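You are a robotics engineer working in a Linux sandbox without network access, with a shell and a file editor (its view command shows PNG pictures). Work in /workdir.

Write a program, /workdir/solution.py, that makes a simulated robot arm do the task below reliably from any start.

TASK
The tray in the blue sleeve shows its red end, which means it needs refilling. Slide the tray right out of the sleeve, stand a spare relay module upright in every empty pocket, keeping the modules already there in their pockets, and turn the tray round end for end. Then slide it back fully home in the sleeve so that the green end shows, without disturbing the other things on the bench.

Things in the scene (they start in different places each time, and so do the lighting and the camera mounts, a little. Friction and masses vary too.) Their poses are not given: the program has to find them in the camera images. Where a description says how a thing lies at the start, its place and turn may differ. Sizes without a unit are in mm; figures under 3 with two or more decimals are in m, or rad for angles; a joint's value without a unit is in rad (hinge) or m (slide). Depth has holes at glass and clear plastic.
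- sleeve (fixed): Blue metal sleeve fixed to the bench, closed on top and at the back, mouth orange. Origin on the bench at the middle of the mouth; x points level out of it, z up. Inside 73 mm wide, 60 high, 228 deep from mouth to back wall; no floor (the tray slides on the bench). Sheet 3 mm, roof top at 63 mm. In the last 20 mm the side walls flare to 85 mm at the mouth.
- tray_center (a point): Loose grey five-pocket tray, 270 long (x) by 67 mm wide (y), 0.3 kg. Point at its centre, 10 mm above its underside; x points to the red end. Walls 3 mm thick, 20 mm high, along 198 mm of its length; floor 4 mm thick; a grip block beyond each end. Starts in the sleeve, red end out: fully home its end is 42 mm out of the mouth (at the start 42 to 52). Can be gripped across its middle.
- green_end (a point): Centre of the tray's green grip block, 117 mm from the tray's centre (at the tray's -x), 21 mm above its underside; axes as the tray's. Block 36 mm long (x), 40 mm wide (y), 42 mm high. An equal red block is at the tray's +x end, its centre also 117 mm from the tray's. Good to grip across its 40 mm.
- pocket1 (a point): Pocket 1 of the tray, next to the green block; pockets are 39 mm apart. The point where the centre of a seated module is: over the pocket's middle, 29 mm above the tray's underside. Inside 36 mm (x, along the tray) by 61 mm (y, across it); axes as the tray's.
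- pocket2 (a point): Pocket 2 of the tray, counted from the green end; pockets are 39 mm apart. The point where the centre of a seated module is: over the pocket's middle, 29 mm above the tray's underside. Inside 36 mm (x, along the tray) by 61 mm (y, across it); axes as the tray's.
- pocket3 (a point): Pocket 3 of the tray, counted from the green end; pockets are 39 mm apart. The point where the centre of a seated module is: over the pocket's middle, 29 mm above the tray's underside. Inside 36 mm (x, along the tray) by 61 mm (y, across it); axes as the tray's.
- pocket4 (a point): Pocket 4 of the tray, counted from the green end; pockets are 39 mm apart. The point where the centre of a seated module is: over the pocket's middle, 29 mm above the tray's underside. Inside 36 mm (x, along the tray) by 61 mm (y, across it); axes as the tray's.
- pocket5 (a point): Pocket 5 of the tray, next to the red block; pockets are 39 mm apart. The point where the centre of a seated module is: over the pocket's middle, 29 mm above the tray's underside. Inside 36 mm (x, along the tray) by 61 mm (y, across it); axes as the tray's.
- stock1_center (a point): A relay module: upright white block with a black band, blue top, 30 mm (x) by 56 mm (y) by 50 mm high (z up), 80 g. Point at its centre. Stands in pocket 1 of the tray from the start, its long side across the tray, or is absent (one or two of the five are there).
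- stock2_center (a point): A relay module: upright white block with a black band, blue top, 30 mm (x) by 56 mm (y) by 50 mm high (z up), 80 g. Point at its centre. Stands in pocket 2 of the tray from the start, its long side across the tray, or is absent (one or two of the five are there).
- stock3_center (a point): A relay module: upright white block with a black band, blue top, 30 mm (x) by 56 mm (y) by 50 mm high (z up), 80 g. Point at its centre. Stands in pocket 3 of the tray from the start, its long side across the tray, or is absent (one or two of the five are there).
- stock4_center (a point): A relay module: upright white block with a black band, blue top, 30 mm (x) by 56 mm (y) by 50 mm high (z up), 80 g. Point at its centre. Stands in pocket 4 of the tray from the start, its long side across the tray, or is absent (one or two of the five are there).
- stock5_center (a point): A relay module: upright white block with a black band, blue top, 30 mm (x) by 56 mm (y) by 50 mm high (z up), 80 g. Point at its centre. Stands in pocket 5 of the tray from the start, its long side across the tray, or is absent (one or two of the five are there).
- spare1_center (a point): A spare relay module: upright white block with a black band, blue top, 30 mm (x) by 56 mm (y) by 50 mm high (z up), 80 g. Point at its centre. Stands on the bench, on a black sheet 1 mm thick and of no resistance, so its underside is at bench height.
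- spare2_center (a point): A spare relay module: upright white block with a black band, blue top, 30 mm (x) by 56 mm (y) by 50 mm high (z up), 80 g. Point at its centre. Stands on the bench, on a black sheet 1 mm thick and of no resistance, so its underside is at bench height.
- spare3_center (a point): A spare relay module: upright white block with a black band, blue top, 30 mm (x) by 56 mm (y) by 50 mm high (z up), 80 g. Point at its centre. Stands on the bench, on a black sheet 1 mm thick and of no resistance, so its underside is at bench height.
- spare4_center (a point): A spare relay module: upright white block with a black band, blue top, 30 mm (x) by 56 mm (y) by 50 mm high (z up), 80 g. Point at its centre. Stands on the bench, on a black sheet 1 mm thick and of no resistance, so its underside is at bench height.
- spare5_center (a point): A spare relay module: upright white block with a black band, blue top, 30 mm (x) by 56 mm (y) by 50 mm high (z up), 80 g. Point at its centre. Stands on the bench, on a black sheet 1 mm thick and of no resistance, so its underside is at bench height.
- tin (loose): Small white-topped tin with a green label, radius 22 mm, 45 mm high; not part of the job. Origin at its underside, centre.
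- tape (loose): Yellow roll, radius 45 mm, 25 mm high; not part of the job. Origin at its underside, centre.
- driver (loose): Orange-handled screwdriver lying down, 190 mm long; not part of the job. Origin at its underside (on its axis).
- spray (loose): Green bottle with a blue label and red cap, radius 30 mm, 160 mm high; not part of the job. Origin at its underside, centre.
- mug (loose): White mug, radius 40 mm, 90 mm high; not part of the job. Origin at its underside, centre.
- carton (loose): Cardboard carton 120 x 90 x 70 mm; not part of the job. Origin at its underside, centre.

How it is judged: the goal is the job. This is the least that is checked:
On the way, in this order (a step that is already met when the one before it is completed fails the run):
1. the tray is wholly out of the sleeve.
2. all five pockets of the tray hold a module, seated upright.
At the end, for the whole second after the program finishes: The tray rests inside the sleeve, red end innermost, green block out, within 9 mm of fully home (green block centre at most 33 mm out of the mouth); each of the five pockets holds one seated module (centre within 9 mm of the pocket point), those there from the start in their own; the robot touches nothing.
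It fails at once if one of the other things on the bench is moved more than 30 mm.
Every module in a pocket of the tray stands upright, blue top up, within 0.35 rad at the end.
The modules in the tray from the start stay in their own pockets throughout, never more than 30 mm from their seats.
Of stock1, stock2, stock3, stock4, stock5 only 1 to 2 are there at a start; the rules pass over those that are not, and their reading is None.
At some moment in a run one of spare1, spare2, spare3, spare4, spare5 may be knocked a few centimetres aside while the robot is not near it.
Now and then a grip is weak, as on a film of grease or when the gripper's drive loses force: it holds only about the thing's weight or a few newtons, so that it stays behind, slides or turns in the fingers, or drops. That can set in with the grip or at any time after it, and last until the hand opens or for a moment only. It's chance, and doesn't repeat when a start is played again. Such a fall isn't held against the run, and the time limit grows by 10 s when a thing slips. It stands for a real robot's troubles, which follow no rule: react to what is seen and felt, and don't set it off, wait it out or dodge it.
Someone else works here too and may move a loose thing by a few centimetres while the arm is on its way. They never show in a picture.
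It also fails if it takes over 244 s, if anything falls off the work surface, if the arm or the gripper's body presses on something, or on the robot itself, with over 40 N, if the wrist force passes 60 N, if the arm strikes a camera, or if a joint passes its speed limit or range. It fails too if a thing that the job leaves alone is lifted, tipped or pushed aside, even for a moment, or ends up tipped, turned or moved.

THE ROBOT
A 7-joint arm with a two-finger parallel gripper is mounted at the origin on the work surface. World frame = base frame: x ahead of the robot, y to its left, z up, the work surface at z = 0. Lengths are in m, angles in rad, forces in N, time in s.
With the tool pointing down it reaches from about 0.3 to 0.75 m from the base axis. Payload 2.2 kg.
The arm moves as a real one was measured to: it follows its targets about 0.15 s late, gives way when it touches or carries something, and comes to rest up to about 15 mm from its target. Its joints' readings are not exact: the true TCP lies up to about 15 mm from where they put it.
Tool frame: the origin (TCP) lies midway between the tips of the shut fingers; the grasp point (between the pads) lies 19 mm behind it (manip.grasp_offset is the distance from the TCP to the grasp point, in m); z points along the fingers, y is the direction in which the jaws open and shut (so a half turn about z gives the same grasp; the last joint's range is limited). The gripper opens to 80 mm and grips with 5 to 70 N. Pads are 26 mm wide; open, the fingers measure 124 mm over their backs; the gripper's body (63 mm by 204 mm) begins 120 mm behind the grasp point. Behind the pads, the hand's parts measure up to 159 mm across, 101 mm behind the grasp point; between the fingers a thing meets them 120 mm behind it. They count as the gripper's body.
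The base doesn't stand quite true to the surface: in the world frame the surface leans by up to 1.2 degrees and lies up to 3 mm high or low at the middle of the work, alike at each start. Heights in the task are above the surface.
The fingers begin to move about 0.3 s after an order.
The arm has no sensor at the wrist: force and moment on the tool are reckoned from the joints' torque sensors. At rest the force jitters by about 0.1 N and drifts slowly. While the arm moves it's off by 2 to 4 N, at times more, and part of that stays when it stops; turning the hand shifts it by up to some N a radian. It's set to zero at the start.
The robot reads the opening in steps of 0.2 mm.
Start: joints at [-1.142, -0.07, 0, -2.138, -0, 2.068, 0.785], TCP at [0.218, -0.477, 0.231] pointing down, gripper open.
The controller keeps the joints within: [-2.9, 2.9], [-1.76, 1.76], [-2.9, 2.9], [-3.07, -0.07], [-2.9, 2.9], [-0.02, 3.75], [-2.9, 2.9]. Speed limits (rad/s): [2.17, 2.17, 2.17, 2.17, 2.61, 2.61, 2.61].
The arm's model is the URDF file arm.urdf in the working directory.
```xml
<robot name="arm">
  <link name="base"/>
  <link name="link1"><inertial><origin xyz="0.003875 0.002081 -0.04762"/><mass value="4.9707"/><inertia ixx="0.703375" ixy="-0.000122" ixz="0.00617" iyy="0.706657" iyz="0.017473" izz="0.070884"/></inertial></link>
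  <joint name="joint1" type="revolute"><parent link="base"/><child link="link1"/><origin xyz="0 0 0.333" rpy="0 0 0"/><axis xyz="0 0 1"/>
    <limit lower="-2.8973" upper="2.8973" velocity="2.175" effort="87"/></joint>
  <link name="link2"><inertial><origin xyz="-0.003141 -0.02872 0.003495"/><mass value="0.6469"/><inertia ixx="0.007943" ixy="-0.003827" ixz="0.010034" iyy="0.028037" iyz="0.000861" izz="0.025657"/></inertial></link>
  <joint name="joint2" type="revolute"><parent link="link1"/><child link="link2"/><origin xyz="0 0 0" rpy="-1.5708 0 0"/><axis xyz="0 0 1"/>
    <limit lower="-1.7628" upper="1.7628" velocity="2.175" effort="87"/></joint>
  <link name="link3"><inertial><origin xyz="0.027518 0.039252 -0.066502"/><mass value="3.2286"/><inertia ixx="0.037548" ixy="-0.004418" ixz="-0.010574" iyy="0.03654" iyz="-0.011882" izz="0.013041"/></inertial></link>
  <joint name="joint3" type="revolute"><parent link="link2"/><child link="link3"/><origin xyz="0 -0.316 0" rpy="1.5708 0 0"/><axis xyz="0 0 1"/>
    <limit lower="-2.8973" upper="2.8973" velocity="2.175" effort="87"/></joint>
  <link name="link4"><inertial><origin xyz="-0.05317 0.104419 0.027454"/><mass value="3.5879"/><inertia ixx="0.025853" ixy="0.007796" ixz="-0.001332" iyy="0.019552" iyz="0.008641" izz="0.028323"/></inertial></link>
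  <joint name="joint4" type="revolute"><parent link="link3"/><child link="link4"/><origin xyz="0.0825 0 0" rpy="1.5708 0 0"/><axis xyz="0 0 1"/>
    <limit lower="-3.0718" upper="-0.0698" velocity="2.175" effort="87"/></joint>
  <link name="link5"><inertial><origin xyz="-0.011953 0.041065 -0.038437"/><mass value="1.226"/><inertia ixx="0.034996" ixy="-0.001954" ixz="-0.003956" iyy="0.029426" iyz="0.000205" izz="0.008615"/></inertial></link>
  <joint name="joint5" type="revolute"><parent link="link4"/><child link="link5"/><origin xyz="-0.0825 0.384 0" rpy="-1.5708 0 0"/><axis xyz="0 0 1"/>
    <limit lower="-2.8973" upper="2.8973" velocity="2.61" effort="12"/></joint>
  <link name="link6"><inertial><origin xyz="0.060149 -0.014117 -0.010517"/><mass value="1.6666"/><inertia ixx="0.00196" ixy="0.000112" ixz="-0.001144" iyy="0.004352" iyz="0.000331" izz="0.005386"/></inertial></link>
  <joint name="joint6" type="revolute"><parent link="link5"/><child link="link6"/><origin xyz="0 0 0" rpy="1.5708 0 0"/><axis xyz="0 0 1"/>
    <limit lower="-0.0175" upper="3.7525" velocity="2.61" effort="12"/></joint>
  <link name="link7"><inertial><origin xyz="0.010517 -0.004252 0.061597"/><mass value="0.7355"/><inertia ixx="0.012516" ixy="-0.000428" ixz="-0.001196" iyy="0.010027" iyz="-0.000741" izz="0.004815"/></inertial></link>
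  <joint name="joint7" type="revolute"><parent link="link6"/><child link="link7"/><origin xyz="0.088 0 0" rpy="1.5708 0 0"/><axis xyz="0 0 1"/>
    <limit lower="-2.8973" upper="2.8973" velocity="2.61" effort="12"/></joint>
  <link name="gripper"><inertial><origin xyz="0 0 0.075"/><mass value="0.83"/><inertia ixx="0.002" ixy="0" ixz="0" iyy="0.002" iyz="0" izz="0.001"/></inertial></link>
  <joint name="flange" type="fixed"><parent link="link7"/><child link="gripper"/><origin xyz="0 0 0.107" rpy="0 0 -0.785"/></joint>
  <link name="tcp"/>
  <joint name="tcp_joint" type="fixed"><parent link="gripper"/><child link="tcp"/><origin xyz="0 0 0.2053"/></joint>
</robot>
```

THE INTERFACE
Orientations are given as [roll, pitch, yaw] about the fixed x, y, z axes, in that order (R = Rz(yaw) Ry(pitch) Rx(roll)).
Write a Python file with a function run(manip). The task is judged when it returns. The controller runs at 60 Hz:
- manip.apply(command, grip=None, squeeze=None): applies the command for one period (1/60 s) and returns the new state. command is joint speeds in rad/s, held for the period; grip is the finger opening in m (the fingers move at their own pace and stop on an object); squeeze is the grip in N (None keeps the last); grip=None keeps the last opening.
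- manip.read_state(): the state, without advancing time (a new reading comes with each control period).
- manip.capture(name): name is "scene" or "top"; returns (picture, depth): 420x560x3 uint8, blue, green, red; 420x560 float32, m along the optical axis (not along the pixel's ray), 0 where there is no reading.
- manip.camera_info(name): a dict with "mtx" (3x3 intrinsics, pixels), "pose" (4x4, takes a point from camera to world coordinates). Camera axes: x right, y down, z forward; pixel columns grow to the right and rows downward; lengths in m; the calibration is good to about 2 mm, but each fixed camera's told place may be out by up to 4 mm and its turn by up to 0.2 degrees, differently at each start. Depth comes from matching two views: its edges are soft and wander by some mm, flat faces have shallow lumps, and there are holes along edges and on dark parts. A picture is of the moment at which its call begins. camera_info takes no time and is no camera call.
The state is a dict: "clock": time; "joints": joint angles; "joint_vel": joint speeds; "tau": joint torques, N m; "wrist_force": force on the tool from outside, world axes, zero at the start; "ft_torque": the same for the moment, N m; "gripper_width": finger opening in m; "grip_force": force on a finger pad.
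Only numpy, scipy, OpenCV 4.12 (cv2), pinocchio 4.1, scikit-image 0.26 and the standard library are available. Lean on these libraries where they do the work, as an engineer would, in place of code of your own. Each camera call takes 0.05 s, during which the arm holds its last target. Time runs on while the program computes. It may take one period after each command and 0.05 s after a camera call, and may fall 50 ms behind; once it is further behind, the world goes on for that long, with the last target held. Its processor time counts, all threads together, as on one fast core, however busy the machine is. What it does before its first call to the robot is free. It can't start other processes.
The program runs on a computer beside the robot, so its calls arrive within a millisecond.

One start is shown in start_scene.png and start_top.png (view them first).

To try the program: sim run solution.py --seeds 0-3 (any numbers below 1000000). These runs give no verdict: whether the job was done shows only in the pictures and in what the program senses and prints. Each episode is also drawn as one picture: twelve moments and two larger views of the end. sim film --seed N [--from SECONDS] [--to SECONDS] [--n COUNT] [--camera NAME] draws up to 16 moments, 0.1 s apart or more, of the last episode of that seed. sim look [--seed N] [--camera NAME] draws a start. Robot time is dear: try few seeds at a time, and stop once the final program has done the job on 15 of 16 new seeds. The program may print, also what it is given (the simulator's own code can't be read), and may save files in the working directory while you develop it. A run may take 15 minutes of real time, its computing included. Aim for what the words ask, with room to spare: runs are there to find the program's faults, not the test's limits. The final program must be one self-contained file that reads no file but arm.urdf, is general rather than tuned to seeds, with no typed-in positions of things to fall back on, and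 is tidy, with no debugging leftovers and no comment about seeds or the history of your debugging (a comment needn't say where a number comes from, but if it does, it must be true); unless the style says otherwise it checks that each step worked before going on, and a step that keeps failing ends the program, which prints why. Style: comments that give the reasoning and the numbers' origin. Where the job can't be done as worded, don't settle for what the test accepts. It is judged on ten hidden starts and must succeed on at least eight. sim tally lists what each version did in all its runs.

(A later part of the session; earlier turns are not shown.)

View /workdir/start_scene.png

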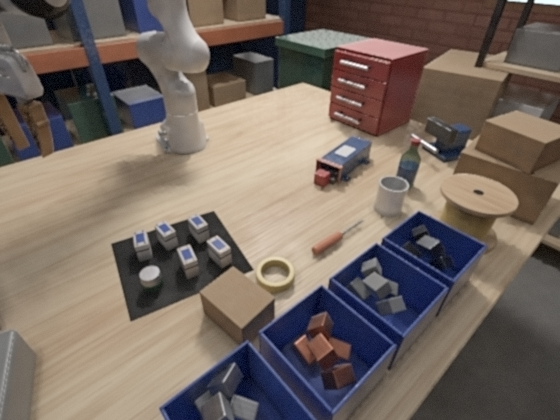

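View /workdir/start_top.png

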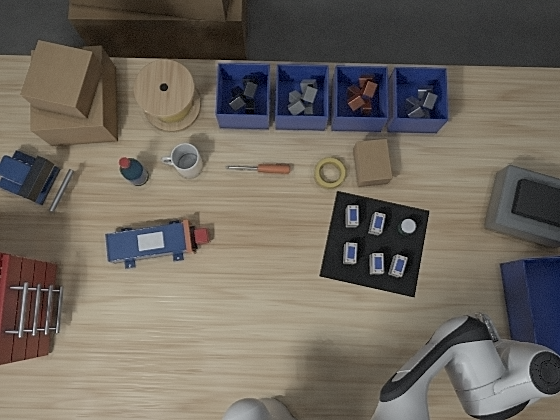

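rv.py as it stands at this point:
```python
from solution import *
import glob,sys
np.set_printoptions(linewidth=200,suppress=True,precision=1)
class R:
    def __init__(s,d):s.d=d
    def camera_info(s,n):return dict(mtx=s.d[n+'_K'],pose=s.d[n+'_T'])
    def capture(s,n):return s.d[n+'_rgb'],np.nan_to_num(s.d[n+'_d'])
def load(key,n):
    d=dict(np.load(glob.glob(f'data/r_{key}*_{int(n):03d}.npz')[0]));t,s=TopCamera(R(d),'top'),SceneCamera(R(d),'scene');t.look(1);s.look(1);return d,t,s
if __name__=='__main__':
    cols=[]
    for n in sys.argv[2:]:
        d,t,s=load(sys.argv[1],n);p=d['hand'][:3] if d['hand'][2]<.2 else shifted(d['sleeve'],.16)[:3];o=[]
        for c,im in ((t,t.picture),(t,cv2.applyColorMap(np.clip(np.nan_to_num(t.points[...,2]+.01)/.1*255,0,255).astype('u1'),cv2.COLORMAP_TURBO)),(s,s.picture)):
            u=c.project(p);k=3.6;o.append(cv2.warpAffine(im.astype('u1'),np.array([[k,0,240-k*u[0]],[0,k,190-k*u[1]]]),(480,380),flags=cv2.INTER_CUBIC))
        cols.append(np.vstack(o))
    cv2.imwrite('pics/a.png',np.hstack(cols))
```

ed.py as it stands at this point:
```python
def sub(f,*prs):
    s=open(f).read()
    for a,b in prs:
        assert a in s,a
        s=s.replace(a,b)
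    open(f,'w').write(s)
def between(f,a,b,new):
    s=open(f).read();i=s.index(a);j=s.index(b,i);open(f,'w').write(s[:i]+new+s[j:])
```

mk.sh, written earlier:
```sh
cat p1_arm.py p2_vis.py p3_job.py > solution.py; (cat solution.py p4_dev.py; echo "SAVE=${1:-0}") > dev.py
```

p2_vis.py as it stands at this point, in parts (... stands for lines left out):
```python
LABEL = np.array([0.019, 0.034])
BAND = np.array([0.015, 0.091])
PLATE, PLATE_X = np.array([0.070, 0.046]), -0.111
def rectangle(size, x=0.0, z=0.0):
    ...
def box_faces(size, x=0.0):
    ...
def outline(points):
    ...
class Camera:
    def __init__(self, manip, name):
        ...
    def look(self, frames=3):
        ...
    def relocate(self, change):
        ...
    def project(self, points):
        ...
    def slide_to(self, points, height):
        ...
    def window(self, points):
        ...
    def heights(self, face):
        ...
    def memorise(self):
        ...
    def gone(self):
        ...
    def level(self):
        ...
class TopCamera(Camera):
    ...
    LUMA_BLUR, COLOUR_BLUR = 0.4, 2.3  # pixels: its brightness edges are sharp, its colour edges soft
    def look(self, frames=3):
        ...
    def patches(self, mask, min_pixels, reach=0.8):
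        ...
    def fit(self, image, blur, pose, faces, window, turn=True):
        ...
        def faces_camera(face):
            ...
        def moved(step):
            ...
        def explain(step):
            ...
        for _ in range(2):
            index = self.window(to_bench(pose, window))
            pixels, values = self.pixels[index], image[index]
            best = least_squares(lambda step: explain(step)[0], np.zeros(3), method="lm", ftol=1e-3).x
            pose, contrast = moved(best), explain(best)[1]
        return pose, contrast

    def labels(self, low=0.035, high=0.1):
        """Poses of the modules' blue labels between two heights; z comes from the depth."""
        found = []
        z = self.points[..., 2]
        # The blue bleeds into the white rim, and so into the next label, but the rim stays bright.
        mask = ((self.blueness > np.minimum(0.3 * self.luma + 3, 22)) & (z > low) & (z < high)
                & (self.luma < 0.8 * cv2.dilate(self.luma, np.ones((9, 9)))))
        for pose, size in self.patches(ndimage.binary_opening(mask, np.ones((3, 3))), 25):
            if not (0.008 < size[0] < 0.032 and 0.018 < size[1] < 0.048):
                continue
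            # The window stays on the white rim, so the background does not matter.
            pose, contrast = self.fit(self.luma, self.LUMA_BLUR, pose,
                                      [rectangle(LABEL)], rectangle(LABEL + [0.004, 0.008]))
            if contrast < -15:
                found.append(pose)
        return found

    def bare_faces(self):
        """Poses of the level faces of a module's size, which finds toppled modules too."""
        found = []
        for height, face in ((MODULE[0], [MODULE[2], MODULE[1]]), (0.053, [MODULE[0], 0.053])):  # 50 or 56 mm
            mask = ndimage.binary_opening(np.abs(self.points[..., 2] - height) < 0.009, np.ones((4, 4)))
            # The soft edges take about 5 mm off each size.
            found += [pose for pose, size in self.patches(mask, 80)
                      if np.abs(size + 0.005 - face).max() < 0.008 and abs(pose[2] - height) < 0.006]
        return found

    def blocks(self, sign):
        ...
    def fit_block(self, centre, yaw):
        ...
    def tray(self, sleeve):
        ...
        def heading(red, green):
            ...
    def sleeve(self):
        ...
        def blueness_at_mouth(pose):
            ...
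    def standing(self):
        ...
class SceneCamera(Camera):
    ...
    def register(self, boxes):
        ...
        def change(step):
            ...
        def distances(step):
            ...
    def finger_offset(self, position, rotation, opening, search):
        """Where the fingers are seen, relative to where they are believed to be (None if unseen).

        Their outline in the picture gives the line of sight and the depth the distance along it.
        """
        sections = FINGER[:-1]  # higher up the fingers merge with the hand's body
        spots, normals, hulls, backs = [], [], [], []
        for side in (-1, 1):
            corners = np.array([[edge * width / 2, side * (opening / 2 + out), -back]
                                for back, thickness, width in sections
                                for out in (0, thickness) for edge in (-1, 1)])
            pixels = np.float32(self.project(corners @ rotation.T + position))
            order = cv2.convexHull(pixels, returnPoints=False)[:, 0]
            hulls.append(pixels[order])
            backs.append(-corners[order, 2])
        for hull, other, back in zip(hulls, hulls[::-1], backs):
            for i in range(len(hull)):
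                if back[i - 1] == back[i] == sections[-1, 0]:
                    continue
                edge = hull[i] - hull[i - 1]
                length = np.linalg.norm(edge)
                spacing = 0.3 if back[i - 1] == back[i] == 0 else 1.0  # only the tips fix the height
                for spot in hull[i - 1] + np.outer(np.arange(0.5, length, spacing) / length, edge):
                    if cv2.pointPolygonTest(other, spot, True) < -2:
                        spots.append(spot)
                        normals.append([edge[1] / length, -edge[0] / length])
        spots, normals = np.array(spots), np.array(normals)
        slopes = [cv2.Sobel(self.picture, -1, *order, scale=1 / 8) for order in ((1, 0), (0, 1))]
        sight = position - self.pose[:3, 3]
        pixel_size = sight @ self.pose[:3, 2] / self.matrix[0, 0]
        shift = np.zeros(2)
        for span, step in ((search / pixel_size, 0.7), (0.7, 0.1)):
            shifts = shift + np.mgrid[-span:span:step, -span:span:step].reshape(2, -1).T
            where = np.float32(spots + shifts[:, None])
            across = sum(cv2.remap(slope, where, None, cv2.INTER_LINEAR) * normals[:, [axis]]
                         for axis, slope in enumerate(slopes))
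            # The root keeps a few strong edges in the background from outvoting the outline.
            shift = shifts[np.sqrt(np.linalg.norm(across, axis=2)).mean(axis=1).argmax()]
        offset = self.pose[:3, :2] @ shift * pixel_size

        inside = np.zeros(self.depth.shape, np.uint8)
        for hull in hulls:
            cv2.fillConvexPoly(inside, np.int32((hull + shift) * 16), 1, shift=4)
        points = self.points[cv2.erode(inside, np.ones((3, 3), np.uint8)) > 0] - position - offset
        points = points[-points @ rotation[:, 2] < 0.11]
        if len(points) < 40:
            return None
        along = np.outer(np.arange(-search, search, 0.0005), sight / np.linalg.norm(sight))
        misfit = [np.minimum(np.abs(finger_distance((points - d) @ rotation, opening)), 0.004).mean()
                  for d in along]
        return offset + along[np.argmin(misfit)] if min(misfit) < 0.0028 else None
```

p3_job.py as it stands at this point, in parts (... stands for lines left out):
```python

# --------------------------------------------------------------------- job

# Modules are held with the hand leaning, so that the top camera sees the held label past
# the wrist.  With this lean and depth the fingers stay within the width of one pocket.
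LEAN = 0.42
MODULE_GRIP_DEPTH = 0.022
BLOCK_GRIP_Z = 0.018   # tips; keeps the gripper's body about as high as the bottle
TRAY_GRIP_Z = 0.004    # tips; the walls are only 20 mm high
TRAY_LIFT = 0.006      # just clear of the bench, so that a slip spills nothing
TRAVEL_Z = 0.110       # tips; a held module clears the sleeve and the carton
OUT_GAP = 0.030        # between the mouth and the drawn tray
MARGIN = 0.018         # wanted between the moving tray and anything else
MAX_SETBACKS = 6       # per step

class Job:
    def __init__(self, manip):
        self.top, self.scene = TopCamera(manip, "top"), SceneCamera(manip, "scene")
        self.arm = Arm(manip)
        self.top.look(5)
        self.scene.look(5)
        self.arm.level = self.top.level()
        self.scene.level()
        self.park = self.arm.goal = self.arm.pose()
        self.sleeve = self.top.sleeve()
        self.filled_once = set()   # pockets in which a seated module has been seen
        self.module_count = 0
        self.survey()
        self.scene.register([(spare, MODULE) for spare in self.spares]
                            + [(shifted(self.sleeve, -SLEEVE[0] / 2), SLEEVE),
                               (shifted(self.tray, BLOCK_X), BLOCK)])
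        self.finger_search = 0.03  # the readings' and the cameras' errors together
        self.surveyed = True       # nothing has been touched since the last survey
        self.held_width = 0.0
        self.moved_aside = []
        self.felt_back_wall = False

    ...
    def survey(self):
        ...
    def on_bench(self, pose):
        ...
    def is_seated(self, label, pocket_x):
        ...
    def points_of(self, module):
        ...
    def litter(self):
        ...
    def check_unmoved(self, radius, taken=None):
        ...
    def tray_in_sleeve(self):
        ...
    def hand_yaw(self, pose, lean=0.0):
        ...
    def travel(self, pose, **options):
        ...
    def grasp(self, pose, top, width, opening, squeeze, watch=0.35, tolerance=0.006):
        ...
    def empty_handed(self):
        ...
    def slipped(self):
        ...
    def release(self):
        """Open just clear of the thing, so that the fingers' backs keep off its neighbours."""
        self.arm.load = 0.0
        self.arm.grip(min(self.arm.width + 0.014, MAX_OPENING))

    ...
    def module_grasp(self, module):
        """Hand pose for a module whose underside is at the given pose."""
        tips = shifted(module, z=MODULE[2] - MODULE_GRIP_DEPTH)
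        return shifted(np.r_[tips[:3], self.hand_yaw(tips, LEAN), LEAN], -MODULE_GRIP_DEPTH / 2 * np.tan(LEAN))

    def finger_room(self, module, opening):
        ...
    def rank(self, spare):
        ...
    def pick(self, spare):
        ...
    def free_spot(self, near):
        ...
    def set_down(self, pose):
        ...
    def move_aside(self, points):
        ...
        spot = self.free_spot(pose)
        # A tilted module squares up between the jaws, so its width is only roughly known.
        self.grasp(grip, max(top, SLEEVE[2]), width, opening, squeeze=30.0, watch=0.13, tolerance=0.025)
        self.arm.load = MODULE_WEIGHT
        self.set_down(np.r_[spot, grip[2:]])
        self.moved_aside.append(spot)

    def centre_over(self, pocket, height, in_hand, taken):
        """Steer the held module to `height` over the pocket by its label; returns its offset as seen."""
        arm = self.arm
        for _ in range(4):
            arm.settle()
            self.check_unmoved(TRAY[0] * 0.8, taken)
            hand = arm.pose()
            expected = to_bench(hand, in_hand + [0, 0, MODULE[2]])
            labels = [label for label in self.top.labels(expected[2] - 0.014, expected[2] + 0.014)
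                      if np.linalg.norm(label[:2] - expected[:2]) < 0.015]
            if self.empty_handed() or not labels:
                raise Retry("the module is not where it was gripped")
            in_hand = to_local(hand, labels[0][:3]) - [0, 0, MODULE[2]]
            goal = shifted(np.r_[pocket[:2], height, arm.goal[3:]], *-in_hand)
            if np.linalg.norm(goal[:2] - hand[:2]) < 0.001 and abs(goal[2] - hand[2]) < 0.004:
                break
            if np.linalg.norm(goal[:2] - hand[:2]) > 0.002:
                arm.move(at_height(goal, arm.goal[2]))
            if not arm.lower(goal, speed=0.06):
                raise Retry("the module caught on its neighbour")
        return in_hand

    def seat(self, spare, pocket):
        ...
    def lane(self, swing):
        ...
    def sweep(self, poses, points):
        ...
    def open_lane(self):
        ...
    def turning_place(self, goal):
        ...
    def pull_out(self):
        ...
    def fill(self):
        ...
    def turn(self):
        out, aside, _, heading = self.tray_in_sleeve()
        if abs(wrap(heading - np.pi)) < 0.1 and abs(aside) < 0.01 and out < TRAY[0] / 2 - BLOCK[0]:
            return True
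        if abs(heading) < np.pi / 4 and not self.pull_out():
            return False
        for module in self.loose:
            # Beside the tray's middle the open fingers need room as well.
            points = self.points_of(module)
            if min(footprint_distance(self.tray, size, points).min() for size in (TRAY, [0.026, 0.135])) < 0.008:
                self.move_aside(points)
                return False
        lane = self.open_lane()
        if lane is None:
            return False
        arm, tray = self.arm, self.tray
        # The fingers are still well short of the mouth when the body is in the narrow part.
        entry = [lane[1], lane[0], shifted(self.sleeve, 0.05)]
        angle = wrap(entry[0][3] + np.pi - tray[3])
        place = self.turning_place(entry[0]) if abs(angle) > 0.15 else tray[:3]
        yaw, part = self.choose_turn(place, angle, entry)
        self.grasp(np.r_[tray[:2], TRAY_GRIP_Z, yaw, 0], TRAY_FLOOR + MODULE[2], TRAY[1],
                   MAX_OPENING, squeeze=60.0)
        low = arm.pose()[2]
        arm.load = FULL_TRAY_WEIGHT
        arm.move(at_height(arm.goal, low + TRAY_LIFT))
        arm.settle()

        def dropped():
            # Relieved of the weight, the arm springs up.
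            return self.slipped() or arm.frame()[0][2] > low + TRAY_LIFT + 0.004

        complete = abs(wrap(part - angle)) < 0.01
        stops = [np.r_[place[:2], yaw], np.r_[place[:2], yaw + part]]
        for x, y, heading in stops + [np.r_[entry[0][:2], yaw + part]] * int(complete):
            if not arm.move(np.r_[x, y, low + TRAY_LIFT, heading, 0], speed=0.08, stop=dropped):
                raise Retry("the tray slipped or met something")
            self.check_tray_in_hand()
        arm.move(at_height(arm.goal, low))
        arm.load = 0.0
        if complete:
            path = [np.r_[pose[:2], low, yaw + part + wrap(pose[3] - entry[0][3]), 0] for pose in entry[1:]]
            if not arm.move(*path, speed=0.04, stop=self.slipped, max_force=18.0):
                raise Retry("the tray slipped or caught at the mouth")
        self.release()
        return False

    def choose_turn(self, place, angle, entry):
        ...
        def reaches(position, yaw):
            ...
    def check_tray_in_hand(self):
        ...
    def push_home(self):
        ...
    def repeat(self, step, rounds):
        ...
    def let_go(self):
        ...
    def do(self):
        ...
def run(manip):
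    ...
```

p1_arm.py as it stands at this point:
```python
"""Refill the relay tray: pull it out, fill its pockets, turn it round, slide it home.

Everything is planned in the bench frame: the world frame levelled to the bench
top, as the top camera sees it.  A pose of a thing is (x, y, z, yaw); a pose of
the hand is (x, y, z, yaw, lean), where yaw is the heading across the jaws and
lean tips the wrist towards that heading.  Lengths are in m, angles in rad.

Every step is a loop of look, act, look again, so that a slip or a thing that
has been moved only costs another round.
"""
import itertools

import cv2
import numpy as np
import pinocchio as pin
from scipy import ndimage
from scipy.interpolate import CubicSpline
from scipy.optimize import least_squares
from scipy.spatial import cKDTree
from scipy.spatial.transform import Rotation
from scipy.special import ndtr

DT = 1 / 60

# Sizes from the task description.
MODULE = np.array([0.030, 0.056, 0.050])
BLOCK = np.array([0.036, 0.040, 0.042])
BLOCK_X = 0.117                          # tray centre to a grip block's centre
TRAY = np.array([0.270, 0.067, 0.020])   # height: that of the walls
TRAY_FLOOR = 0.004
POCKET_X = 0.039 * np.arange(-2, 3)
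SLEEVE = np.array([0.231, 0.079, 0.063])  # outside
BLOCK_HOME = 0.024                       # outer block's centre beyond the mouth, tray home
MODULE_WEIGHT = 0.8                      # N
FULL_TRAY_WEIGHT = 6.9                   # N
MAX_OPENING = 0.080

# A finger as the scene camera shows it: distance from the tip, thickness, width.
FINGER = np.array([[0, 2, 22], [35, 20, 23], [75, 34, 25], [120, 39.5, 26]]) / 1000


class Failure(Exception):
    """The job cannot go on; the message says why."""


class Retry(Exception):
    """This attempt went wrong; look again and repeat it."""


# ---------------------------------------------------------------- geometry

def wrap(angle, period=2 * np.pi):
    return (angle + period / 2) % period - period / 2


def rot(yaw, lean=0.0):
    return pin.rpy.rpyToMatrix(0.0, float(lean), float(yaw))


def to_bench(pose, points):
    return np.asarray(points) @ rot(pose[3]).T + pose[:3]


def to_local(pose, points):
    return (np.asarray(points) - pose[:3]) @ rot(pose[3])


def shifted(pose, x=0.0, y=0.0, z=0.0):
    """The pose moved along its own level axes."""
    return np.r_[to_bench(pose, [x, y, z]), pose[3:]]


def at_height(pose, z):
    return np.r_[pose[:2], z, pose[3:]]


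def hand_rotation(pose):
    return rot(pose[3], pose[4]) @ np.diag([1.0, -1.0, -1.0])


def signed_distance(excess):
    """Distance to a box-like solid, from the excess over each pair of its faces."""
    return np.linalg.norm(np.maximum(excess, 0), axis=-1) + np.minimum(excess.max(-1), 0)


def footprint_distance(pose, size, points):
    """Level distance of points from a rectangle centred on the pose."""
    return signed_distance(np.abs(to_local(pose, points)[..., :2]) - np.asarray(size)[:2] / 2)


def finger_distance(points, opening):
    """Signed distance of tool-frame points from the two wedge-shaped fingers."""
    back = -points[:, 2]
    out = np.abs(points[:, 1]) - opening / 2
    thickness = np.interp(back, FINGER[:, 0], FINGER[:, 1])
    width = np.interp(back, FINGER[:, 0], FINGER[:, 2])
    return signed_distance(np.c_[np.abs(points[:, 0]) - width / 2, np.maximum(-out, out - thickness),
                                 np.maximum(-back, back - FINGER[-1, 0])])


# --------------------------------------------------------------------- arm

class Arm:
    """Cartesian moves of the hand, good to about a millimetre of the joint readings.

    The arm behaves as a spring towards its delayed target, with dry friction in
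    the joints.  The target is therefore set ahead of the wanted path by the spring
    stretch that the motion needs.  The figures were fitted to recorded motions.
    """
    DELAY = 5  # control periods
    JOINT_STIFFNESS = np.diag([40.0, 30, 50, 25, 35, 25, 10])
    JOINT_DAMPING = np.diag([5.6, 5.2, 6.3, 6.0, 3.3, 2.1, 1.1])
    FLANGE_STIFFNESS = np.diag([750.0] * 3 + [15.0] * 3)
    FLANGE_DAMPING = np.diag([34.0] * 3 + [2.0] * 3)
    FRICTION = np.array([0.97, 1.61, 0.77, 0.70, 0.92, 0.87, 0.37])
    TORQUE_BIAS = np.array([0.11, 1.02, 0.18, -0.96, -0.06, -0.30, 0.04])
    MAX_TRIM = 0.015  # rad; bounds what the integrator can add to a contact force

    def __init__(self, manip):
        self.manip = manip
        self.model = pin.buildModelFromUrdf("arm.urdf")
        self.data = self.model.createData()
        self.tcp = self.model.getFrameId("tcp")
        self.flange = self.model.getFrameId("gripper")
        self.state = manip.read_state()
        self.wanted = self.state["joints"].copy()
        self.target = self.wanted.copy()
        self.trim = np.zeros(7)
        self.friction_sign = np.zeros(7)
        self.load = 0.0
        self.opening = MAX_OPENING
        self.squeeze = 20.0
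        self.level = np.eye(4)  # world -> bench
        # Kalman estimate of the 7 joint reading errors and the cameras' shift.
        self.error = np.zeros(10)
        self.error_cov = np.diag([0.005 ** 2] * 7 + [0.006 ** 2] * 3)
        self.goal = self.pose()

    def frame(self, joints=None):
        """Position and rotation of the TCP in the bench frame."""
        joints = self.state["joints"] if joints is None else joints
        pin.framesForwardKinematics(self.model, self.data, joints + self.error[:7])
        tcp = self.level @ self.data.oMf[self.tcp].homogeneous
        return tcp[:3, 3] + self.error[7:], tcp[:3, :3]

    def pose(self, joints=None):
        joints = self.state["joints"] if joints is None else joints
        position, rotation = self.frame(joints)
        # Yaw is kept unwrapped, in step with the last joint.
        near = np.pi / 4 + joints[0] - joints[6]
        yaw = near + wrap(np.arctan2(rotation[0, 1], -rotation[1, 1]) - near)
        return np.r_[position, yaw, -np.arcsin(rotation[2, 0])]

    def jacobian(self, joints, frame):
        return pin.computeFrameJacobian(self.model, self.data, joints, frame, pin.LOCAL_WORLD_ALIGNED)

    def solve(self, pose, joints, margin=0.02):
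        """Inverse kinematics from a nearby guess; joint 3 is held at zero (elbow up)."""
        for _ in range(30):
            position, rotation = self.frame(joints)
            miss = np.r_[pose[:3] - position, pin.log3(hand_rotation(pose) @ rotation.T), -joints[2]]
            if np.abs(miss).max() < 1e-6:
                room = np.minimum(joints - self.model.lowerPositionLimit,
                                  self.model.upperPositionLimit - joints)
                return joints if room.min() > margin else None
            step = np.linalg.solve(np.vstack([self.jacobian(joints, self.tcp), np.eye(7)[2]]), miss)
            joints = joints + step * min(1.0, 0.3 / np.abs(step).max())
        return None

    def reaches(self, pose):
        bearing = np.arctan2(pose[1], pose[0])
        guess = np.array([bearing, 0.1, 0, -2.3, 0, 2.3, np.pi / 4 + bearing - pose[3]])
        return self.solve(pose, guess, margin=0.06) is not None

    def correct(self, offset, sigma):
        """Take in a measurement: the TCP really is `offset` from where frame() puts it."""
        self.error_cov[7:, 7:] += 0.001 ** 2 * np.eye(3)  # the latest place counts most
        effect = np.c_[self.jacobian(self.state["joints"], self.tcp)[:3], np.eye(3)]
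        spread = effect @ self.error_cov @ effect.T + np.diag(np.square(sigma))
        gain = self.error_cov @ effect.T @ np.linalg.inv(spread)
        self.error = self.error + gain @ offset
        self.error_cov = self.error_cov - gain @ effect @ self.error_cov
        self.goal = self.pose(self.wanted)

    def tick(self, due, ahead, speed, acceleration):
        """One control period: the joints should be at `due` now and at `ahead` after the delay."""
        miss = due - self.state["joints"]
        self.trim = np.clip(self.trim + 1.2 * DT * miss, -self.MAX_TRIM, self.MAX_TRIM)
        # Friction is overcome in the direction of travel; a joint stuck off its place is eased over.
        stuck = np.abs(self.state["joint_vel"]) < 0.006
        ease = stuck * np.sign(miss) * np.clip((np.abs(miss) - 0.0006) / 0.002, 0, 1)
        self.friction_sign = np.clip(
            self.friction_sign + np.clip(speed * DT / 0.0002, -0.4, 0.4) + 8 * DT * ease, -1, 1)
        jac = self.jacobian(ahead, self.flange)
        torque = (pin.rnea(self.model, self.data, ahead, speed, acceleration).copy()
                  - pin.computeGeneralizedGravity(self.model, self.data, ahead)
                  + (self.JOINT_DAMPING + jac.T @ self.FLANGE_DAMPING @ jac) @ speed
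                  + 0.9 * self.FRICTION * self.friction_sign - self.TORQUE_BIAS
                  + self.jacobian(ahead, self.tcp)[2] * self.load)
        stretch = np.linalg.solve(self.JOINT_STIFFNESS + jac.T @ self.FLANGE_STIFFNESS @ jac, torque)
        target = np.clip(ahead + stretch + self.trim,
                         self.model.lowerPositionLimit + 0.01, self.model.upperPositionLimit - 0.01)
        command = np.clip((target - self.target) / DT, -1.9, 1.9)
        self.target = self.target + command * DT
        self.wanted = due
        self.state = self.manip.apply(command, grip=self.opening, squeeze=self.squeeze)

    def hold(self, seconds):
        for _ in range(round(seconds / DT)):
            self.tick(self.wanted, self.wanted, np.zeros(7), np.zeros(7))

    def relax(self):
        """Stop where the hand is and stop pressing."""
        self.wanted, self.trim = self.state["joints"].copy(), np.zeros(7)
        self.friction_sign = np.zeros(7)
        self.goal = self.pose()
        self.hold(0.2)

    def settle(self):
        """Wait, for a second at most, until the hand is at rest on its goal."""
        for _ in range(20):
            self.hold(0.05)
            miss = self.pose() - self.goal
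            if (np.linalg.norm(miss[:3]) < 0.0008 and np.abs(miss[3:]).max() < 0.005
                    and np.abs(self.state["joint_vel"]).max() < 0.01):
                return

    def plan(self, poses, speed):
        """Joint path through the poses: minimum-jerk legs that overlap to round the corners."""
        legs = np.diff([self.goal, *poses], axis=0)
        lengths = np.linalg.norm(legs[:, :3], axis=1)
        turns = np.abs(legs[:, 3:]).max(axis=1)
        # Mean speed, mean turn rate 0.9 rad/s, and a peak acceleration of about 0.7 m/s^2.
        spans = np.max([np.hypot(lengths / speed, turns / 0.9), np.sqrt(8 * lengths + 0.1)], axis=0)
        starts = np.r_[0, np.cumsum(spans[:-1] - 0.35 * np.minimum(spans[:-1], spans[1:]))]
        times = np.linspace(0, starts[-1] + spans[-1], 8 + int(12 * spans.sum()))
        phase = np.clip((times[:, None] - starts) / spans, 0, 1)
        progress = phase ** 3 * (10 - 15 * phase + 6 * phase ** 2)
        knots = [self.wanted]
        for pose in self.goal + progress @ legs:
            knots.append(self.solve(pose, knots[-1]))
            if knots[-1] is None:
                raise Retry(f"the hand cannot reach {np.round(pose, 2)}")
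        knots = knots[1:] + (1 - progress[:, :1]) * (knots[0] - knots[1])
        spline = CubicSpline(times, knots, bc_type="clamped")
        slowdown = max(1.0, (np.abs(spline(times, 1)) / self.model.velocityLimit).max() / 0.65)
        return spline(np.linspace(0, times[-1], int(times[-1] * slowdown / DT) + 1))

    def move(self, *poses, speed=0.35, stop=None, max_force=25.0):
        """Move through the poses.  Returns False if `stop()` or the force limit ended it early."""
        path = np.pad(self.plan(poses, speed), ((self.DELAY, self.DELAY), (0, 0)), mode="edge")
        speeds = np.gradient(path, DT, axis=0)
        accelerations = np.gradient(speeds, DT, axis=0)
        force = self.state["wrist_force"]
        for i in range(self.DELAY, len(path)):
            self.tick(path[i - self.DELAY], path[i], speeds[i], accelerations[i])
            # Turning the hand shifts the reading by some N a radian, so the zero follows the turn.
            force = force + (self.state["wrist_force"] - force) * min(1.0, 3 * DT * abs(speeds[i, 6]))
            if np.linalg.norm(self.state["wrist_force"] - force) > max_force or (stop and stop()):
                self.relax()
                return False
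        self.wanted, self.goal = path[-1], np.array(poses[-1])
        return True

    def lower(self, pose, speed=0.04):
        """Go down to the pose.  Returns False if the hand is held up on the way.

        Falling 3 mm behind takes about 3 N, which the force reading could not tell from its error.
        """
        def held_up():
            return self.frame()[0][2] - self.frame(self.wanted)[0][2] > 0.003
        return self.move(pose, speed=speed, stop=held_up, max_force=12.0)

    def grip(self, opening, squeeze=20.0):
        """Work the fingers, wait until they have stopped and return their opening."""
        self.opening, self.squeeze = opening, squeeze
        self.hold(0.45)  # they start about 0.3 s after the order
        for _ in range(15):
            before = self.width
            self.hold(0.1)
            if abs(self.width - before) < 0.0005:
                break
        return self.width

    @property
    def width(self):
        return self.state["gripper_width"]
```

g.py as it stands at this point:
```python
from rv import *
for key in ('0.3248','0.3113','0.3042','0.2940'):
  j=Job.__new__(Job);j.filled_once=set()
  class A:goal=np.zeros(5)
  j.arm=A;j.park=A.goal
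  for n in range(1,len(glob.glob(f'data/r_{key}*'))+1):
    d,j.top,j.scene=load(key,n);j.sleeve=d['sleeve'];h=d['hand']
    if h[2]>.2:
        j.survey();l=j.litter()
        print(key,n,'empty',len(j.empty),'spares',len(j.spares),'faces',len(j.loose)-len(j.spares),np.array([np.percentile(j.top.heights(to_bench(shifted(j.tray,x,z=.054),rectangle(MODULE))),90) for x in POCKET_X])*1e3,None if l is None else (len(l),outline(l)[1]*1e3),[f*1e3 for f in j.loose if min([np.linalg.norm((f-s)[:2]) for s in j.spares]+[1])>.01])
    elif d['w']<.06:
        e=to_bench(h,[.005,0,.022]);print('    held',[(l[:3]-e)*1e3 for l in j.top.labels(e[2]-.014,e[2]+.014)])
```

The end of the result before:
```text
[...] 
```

```bash
cd /workdir; cat > keys.py <<'E'
import glob,numpy as np
for k in sorted({f[7:13] for f in glob.glob('data/r_*')}):
    fs=sorted(glob.glob(f'data/r_{k}*'));d=np.load(fs[-1]);print(k,len(fs),round(float(d['t']),1),d['sleeve'].round(3))
E
python3 keys.py; awk '/^seed 11:/,/^seed 12:/' log1.txt | tail -18;  awk '/^seed 17:/,/^seed 18:/' log1.txt | tail -8; awk '/^seed 21:/,/^seed 10 d/' log1.txt | tail -8
```

```text
0.2960 33 132.7 [ 0.374  0.265  0.    -1.644]
0.3037 30 118.1 [ 0.389  0.178  0.    -1.729]
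0.3066 30 117.3 [ 0.44   0.266  0.    -1.56 ]
0.3129 56 187.5 [ 0.48   0.124  0.    -1.631]
0.3170 28 107.1 [ 0.454  0.156  0.    -1.72 ]
0.3199 29 113.8 [ 0.491  0.247  0.    -1.785]
0.3282 30 117.8 [ 0.48   0.259  0.    -1.771]
0.3316 30 112.0 [ 0.498  0.195  0.    -1.682]
0.3338 45 174.7 [ 0.508  0.202  0.    -1.758]
0.3361 34 125.9 [ 0.505  0.217  0.    -1.779]
0.3371 18 54.6 [ 0.491  0.168  0.    -1.399]
0.3379 30 115.8 [ 0.403  0.164  0.    -1.764]
    63.6 survey () -> None #20 tray [165.    1.8   0.  -31. ] empty 0 spares 2 seats ([-3.9  2.3  1.3] [ 0.3 -0.3  1. ] [-0.6  0.4 -0.1] [0.4 0.1 1.3] [-1.3  1.   0.4])
    63.6 choose_turn  -> (-1815.8 3172.6) 
    69.9 finger_offset  -> [-0.7 -2.1  1.2] 
    79.0   move stopped, short by [ -24.6 -112.6   -0.     0.8   -0. ] [-1.7  1.8  4.5] 64.6 59.70782786607742
    79 s, turn: the tray slipped or caught at the mouth; looking again
    79.8 release () -> None [ 456.8   85.1    3.7 1357.5   -0.4]
    82.8 survey () -> None #23 tray [  166.6    -1.1     0.  -3134.9] empty 0 spares 2 seats ([-2.3  1.7  1.4] [ 1.8 -1.3  1. ] [ 1.4 -1.1 -0.2] [ 2.  -1.3  0.5] [ 0.3 -1.1  0.8])
    82.8 choose_turn  -> (1363.5 -6.7) 
    86.5 finger_offset  -> [ 0.1 -0.7  0.9] 
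    95.2 release () -> None [ 480.4  199.7    3.7 1356.9   -0.5]
    98.5 survey () -> None #26 tray [  51.    -0.4    0.  3128. ] empty 1 spares 2 seats ([-1.3  1.7 -0.4] [ 2.8 -0.6  0.7] [ 2.3 -0.2  0.4] [ 3.9 -0.1  0.7])
    102.1 finger_offset  -> [0.6 0.3 0.5] 
    110.4 release () -> None [ 485.8  219.3   19.  1356.5    6.9]
    110.4 push_home () -> False True
    113.8 survey () -> None #29 tray [  -92.3    -1.4     0.  -3141.6] empty 5 spares 2 seats ()
    113.8 push_home () -> True True
    Done: the tray is full and home, green end out.
seed 12: ran (108.7 s, 0.68 s of it while the program computed)
    176.9 survey () -> None #52 tray [ 156.9  -34.8    0.  -320.9] empty 1 spares 2 seats ([ 0.8 -2.1  2. ] [ 0.1 -0.  -0.3] [0.  0.1 0.2] [-0.8  0.7 -1.4])
    180.4 finger_offset  -> [ 0.5 -0.6  0.6] 
    182.9 pick  -> [  5.    0.4 -27.6] 54.1
    191.8   move stopped, short by [ 1.5 -1.6 27.8  1.5  8.4] [-0.2 -3.3  0.9] 54.1 29.96232133358717
    192.5 release () -> None [ 451.6 -286.    27.3 1498.3  422.1]
    192 s, fill: the module is not where it was gripped; looking again
    Stopped: fill keeps failing: the module is not where it was gripped
seed 18: ran (117.36 s, 0.51 s of it while the program computed)
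    165.6 survey () -> None #42 tray [164.5   0.1   0.  -16. ] empty 4 spares 5 seats ([1.5 0.7 0.6])
    168.9 finger_offset  -> [-0.4  0.1 -0.3] 
    171.9 pick  -> [  4.8   0.2 -27.9] 53.9
    178.6   move stopped, short by [ 1.4 -1.7 28.2  1.3  6.5] [-1.3  0.   2.3] 53.9 29.998557418584824
    179.3 release () -> None [ 356.6 -206.9   27.6 1006.4  419. ]
    179 s, fill: the module is not where it was gripped; looking again
    Stopped: fill keeps failing: the module is not where it was gripped
seed 10 drawn, picture: /workdir/pics/film_38_10.png
```

```bash
cd /workdir; python3 rv.py 0.3129 55 56; cp pics/a.png pics/b.png; python3 rv.py 0.3338 45; cp pics/a.png pics/c.png; python3 rv.py 0.3371 18; python3 -c "
import cv2,numpy as np
cv2.imwrite('pics/a.png',np.hstack([cv2.imread(f'pics/{x}.png') for x in 'bca']))"
```

View /workdir/pics/a.png

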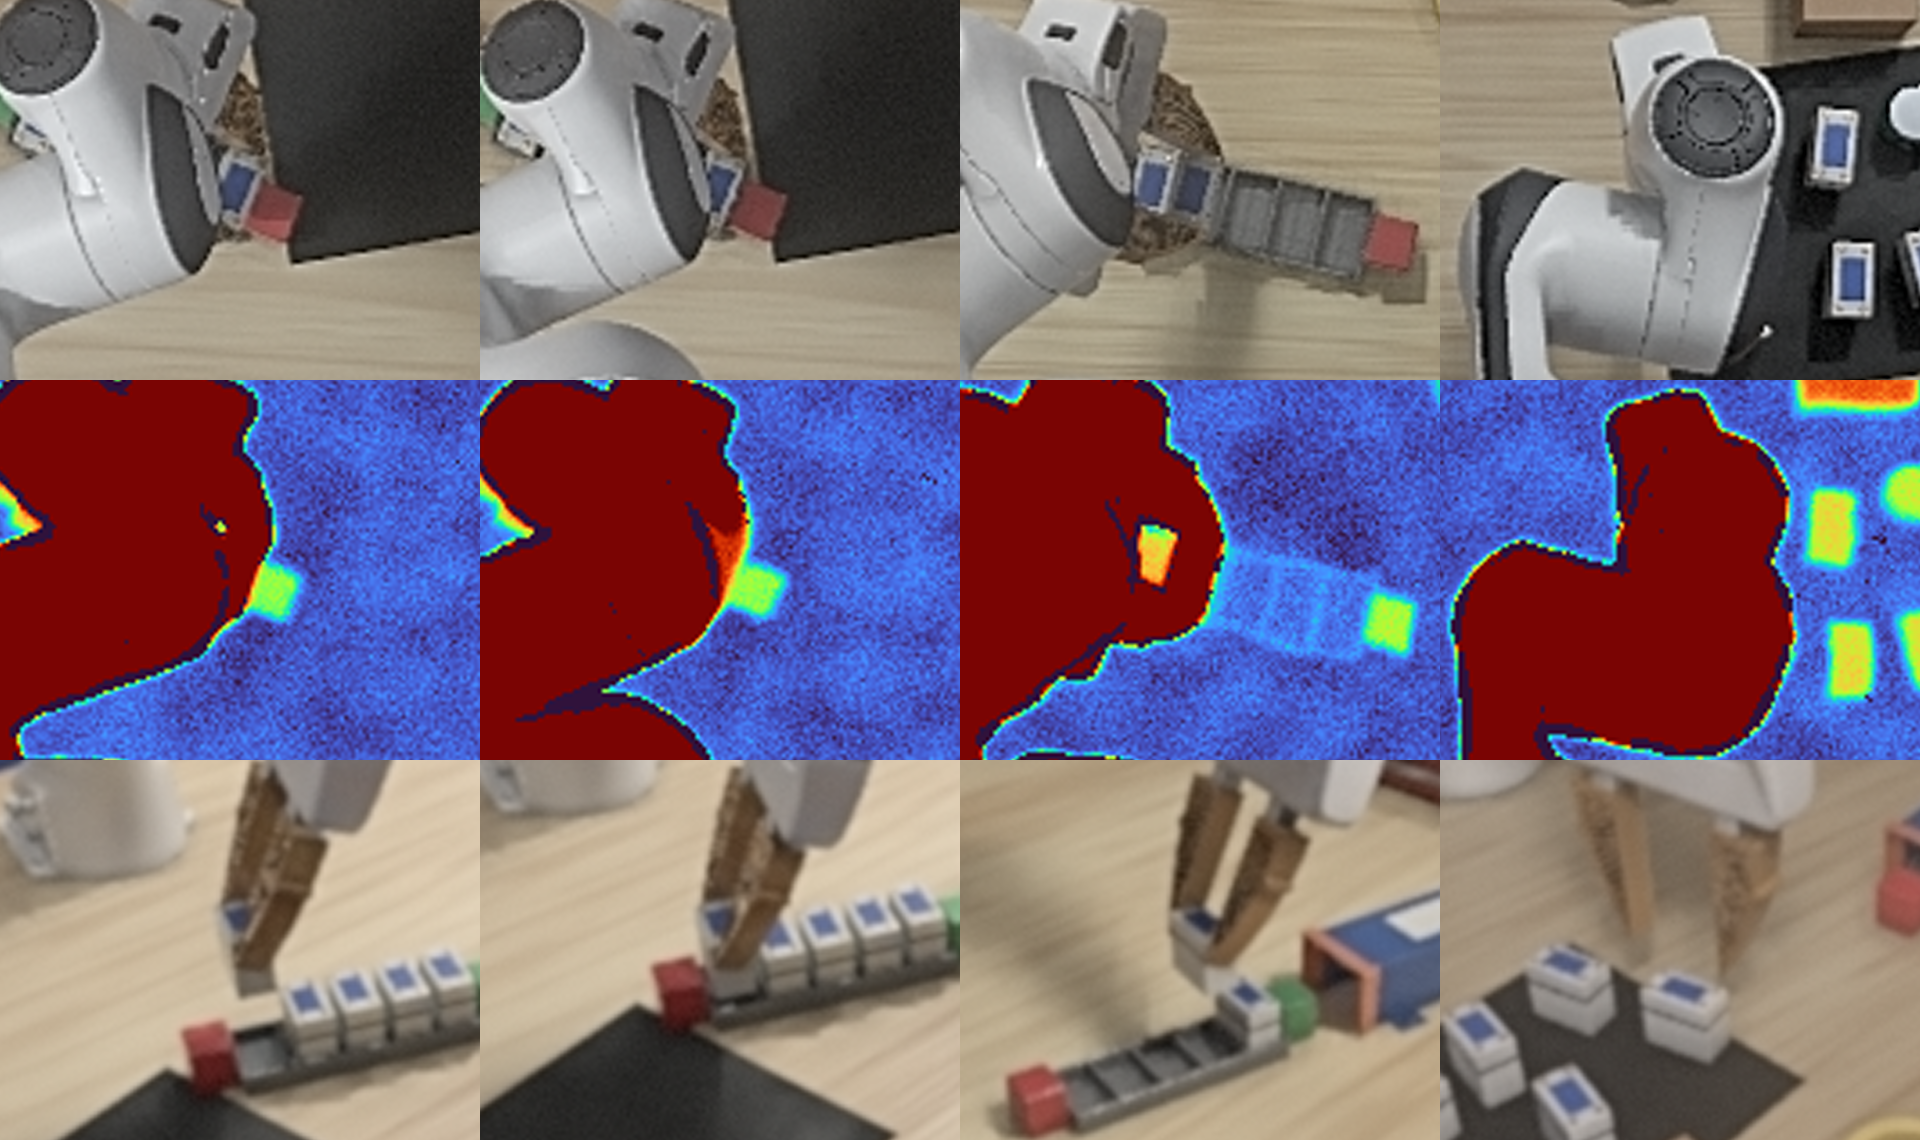

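```bash
cd /workdir; python3 - <<'E'
from ed import *
V,J,A='p2_vis.py','p3_job.py','p1_arm.py'
sub(V,('''    def labels(self, low=0.035, high=0.1):
        """Poses of the modules' blue labels between two heights; z comes from the depth."""''','''    def fit_label(self, pose):
        # The window stays on the white rim, so the background does not matter.
        return self.fit(self.luma, self.LUMA_BLUR, pose, [rectangle(LABEL)], rectangle(LABEL + [0.004, 0.008]))

    def labels(self):
        """Poses of the blue labels of the standing modules; z comes from the depth."""'''),
("(z > low) & (z < high)","(z > 0.035) & (z < 0.07)"),
('''            # The window stays on the white rim, so the background does not matter.
            pose, contrast = self.fit(self.luma, self.LUMA_BLUR, pose,
                                      [rectangle(LABEL)], rectangle(LABEL + [0.004, 0.008]))
''','''            pose, contrast = self.fit_label(pose)
'''),
('''    def bare_faces(''','''    def held_label(self, expected):
        """Centre of the label within 10 mm of the expected pose, or None if it is not in full view.

        The hand's shadow drains the blue, so the label is found as a dark patch in a light rim.
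        """
        x, y = np.mgrid[-22:23, -31:32] / 1000  # the label, 3 to 4 mm of rim and 10 mm to search
        spots = to_bench(expected, np.dstack([x, y, 0 * x]))
        patch = cv2.remap(self.luma, np.float32(self.project(spots)), None, cv2.INTER_LINEAR)
        rim = np.float32((np.abs(x) > LABEL[0] / 2) | (np.abs(y) > LABEL[1] / 2))[10:-10, 10:-10]
        _, match, _, (column, row) = cv2.minMaxLoc(cv2.matchTemplate(patch, rim, cv2.TM_CCOEFF_NORMED))
        self.dbg = match
        if match < 0.65:
            return None
        pose = self.fit_label(np.r_[spots[row + 10, column + 10], expected[3]])[0]
        heights = self.heights(to_bench(pose, rectangle(LABEL)))
        heights = heights[np.abs(heights - expected[2]) < 0.02]
        return self.slide_to(pose[:3], np.median(heights)) if len(heights) > 40 else None

    def bare_faces('''),
('''        for span, step in ((search / pixel_size, 0.7), (0.7, 0.1)):
''','''        # The depth's step at the outline is vague but hard to mistake: it guides the rough search only.
        for span, step, depth_weight in ((search / pixel_size, 0.7, 250), (1.0, 0.1, 0)):
'''),
('''            shift = shifts[np.sqrt(np.linalg.norm(across, axis=2)).mean(axis=1).argmax()]
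''','''            score = np.sqrt(np.linalg.norm(across, axis=2))
            outer, inner = (cv2.remap(self.depth, np.float32(where + side * normals), None, cv2.INTER_NEAREST)
                            for side in (2.5, -2.5))
            score += depth_weight * np.clip(np.nan_to_num(outer - inner), -0.04, 0.04)
            shift = shifts[score.mean(axis=1).argmax()]
'''))
between(J,'    def centre_over(','            goal = shifted(np.r_[pocket','''    def centre_over(self, pocket, height, gripped, taken):
        """Steer the held module to `height` over the pocket; returns its underside's place relative to the hand.

        While its label is out of view, the correction last seen over the tray stands in.
        """
        arm = self.arm
        for _ in range(4):
            arm.settle()
            self.check_unmoved(TRAY[0] * 0.8, taken)
            if self.empty_handed():
                raise Retry("the module has dropped")
            hand = arm.pose()
            label = self.top.held_label(shifted(hand, *gripped + self.label_offset + [0, 0, MODULE[2]]))
            if label is not None:
                offset = to_local(hand, label) - [0, 0, MODULE[2]] - gripped
                if np.abs(offset).max() > 0.008:  # more than the arm's errors explain
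                    raise Retry("the module has shifted in the fingers")
                self.label_offset = offset
            in_hand = gripped + self.label_offset
''')
sub(J,("LEAN = 0.42","LEAN = 0.52"),("        self.moved_aside = []\n","        self.label_offset = np.zeros(3)\n        self.moved_aside = []\n"),
("-MODULE_GRIP_DEPTH / 2 * np.tan(LEAN))","MODULE_GRIP_X)"),("MODULE_GRIP_DEPTH = 0.022\n","MODULE_GRIP_DEPTH = 0.022\nMODULE_GRIP_X = -0.0075  # tips; centres the slanting pads on the module's end faces\n"),
("        arm.load = 0.0\n        if complete","        arm.load = 0.0\n        arm.hold(0.3)\n        if complete"))
sub(A,("        self.load = 0.0\n","        self.load = self.borne = 0.0  # weight in the hand, and how much of it is taken up so far\n        self.force = self.state[\"wrist_force\"]\n"),
("        jac = self.jacobian(ahead, self.flange)\n","        self.borne += 0.12 * (self.load - self.borne)\n        jac = self.jacobian(ahead, self.flange)\n"),("[2] * self.load)","[2] * self.borne)"),
("squeeze=self.squeeze)\n","squeeze=self.squeeze)\n        self.force = self.force + 0.3 * (self.state[\"wrist_force\"] - self.force)  # rides over touch-down spikes\n"),
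('        force = self.state["wrist_force"]\n','        zero = self.force\n'),
('force = force + (self.state["wrist_force"] - force) * min','zero = zero + (self.force - zero) * min'),('norm(self.state["wrist_force"] - force)','norm(self.force - zero)'))
E
sh mk.sh 1; cat > g.py <<'E'
from rv import *
for key in sorted({f[7:13] for f in glob.glob('data/r_*')}):
  F=[];L=[];prev=1
  for n in range(1,len(glob.glob(f'data/r_{key}*'))+1):
    d,t,s=load(key,n);h=d['hand']
    if h[2]>.2:pass
    elif d['w']<.06:
        e=shifted(h,.005,0,.022);l=t.held_label(e);L.append('%.2f%s'%(t.dbg,None if l is None else (to_local(e,l)*1e3).round().astype(int)))
    elif prev<.2 or key=='0.3371':
        o=s.finger_offset(h[:3],hand_rotation(h),d['w'],.03);F.append(None if o is None else o*1e3)
    prev=h[2]
  print(key,*F[:9]);print('    ',*L[-10:])
E
python3 g.py | sed 's/  */ /g'
```

```text
0.2960 [-0.3 0.4 -1. ] [-0.2 1. -0.6] [-0.1 0.3 -0.4] [-0.4 0.5 -0.8] [ 0.3 -0.2 0.4] [ 0.8 0.8 -0.9] [ 0.8 -0.8 1.8] [-0.1 -0.4 0.5]
 0.89[ 0 2 -1] 0.88[0 2 0] 0.88[0 1 2] 0.89[0 1 2] 0.89[1 2 0] 0.87[1 2 0] 0.88[ 1 0 -1] 0.89[0 1 1]
0.3037 [-0.6 1. -0.9] [-0.8 0.3 -3.8] [ 0.6 0.1 -0.5] [-0.4 0.2 -1.8] [-0.3 -0. -0.5] [ 0.4 -0.5 1.7] [-0.1 -0.1 0.9]
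 0.87[2 2 1] 0.87[1 2 3] 0.88[2 2 5] 0.87[2 3 6] 0.90[2 2 2] 0.89[1 2 2] 0.90[1 1 2] 0.90[1 2 1]
0.3066 [-0.9 0.2 -1.5] [ 0.4 0.7 -0.6] [-0.2 0.3 -1.2] [ 0.4 -0.2 0.2] [ 0. 0.4 -1.1] [ 0. -1.2 0.5] [ 0. -0.5 0.3]
 0.86[ 2 3 -1] 0.88[ 2 4 -2] 0.89[ 2 2 -1] 0.89[ 2 2 -3] 0.89[ 2 3 -1] 0.89[ 2 3 -1] 0.90[2 2 1] 0.87[2 3 1]
0.3129 [ 0. 0.6 -0.4] [-0.4 0.3 -2.6] [-0.1 -0.1 -0.9] [ 0.2 0.4 -0.7] [ 1. -0.4 0.2] [ 0.4 -0.1 0.3] [ 0.4 -0.1 0.3] [-0.1 0.1 0.2] [-0.1 -0.3 -0.2]
 0.85[0 2 2] 0.48None 0.82[0 2 1] 0.50None 0.83[0 2 2] 0.50None 0.82[0 2 1] 0.51None 0.83[0 2 1] 0.49None
0.3170 [ 0.4 0.1 -1.2] [ 0.5 0.9 -0.6] [-0.5 0.1 -1.9] [-0.7 0.1 -1.7] [0.3 0.4 0.8] [ 0.4 -0.5 2.4] [ 0.2 -0.3 1.1]
 0.89[-1 2 0] 0.89[-1 2 0] 0.90[0 1 0] 0.88[0 1 2] 0.89[ 0 1 -1] 0.86[ 0 1 -1]
0.3199 [-0.6 0.2 -1.7] [-0.1 1.3 -2.6] [-0.1 -0.2 -0.1] [-0.9 0.3 -1.8] [ 0.4 -1.3 0.9] [ 0.8 -0.9 0.9] [-0.1 0.1 0.2]
 0.85[ 1 2 -1] 0.88[0 3 1] 0.88[0 3 1] 0.87[ 0 3 -2] 0.88[-1 3 -1] 0.87[1 2 1] 0.88[1 2 1]
0.3282 [-0.9 1.1 -1.4] [ 0.1 1.5 -1.4] [ 0.4 -0. -0.4] [ 0.5 1. -1.2] [ 0.2 -0.5 0.2] [-0.7 0.3 0.2] [-0.1 -0.6 0.4]
 0.90[1 2 1] 0.89[1 3 0] 0.90[ 1 2 -2] 0.89[ 1 2 -3] 0.88[1 2 0] 0.89[1 3 1] 0.89[ 1 2 -2] 0.90[ 1 2 -4]
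0.3316 [ 0. -0.2 -0.1] [-0.4 1.2 -2.4] [-0.4 0.4 -1.6] [ 0. -0.3 -1. ] [-0.1 -0.2 -0.8] [ 0.3 -0.9 1.4] [-0.3 -0.1 0.2]
 0.88[0 3 0] 0.88[0 3 0] 0.88[ -8 -10 2] 0.90[0 2 0] 0.89[1 2 1] 0.90[ 0 -21 1] 0.88[0 1 1] 0.89[ 0 1 -2]
0.3338 [-0.6 0.9 -1.1] [ 0.7 0.6 -0.2] [-0.4 0.5 -0.7] [ 0.3 -0. 0.5] [-0.6 0.2 -0.8] [ 0.4 -0.1 1.1] [ 0.2 0.1 -0.1] [ 0.8 -0.3 0.5] [ 0.1 0. -0.1]
 0.78[-2 2 1] 0.80[-1 3 0] 0.81[-1 2 -1] 0.82[-1 3 0] 0.81[-1 3 0] 0.83[0 3 1] 0.83[0 3 0] 0.83[ 0 3 -1] 0.82[0 3 0]
0.3361 [-0.9 -0.8 -1.6] [ 0.5 -0.4 -0.1] [-0. 0.8 -0. ] [ 0.1 0.6 -1.1] [-0.4 -0.5 -0.9] [-0.1 0.3 0.4] [-0.3 -1.6 2.2] [-0.4 0. 0.5]
 0.84[ 2 -12 2] 0.82[ 6 -13 2] 0.81[ 1 -9 2] 0.84[0 2 1] 0.77[ 4 -13 0] 0.85[ 1 -11 3] 0.82[ 0 -10 1] 0.84[ 3 -12 2] 0.77[ 2 -11 0]
0.3371 [-2.7 7.1 -5.1] [-2.1 7.5 -5.2] [-1.9 7. -3.5] [-2.6 7.9 -4.5] [-2.1 8.2 -4. ] [-2.4 6.9 -4.7] [-3.4 7.5 -5.7] [-1. 8.3 3.8] [-1.5 7.5 1.3]
 
0.3379 [ 0.2 0.8 -0.3] [-0.7 1. -1.6] [0. 0.5 0.4] [ 0.7 -0.2 0.6] [ 0.2 0.2 -0.1] [-0.2 -0.4 1.4] [ 0.3 -0.1 0.4]
 0.82[ 0 1 -2] 0.85[-1 1 0] 0.89[0 0 2] 0.88[-1 1 2] 0.90[0 1 0] 0.90[-1 1 1] 0.88[0 0 0] 0.89[0 1 1]
```

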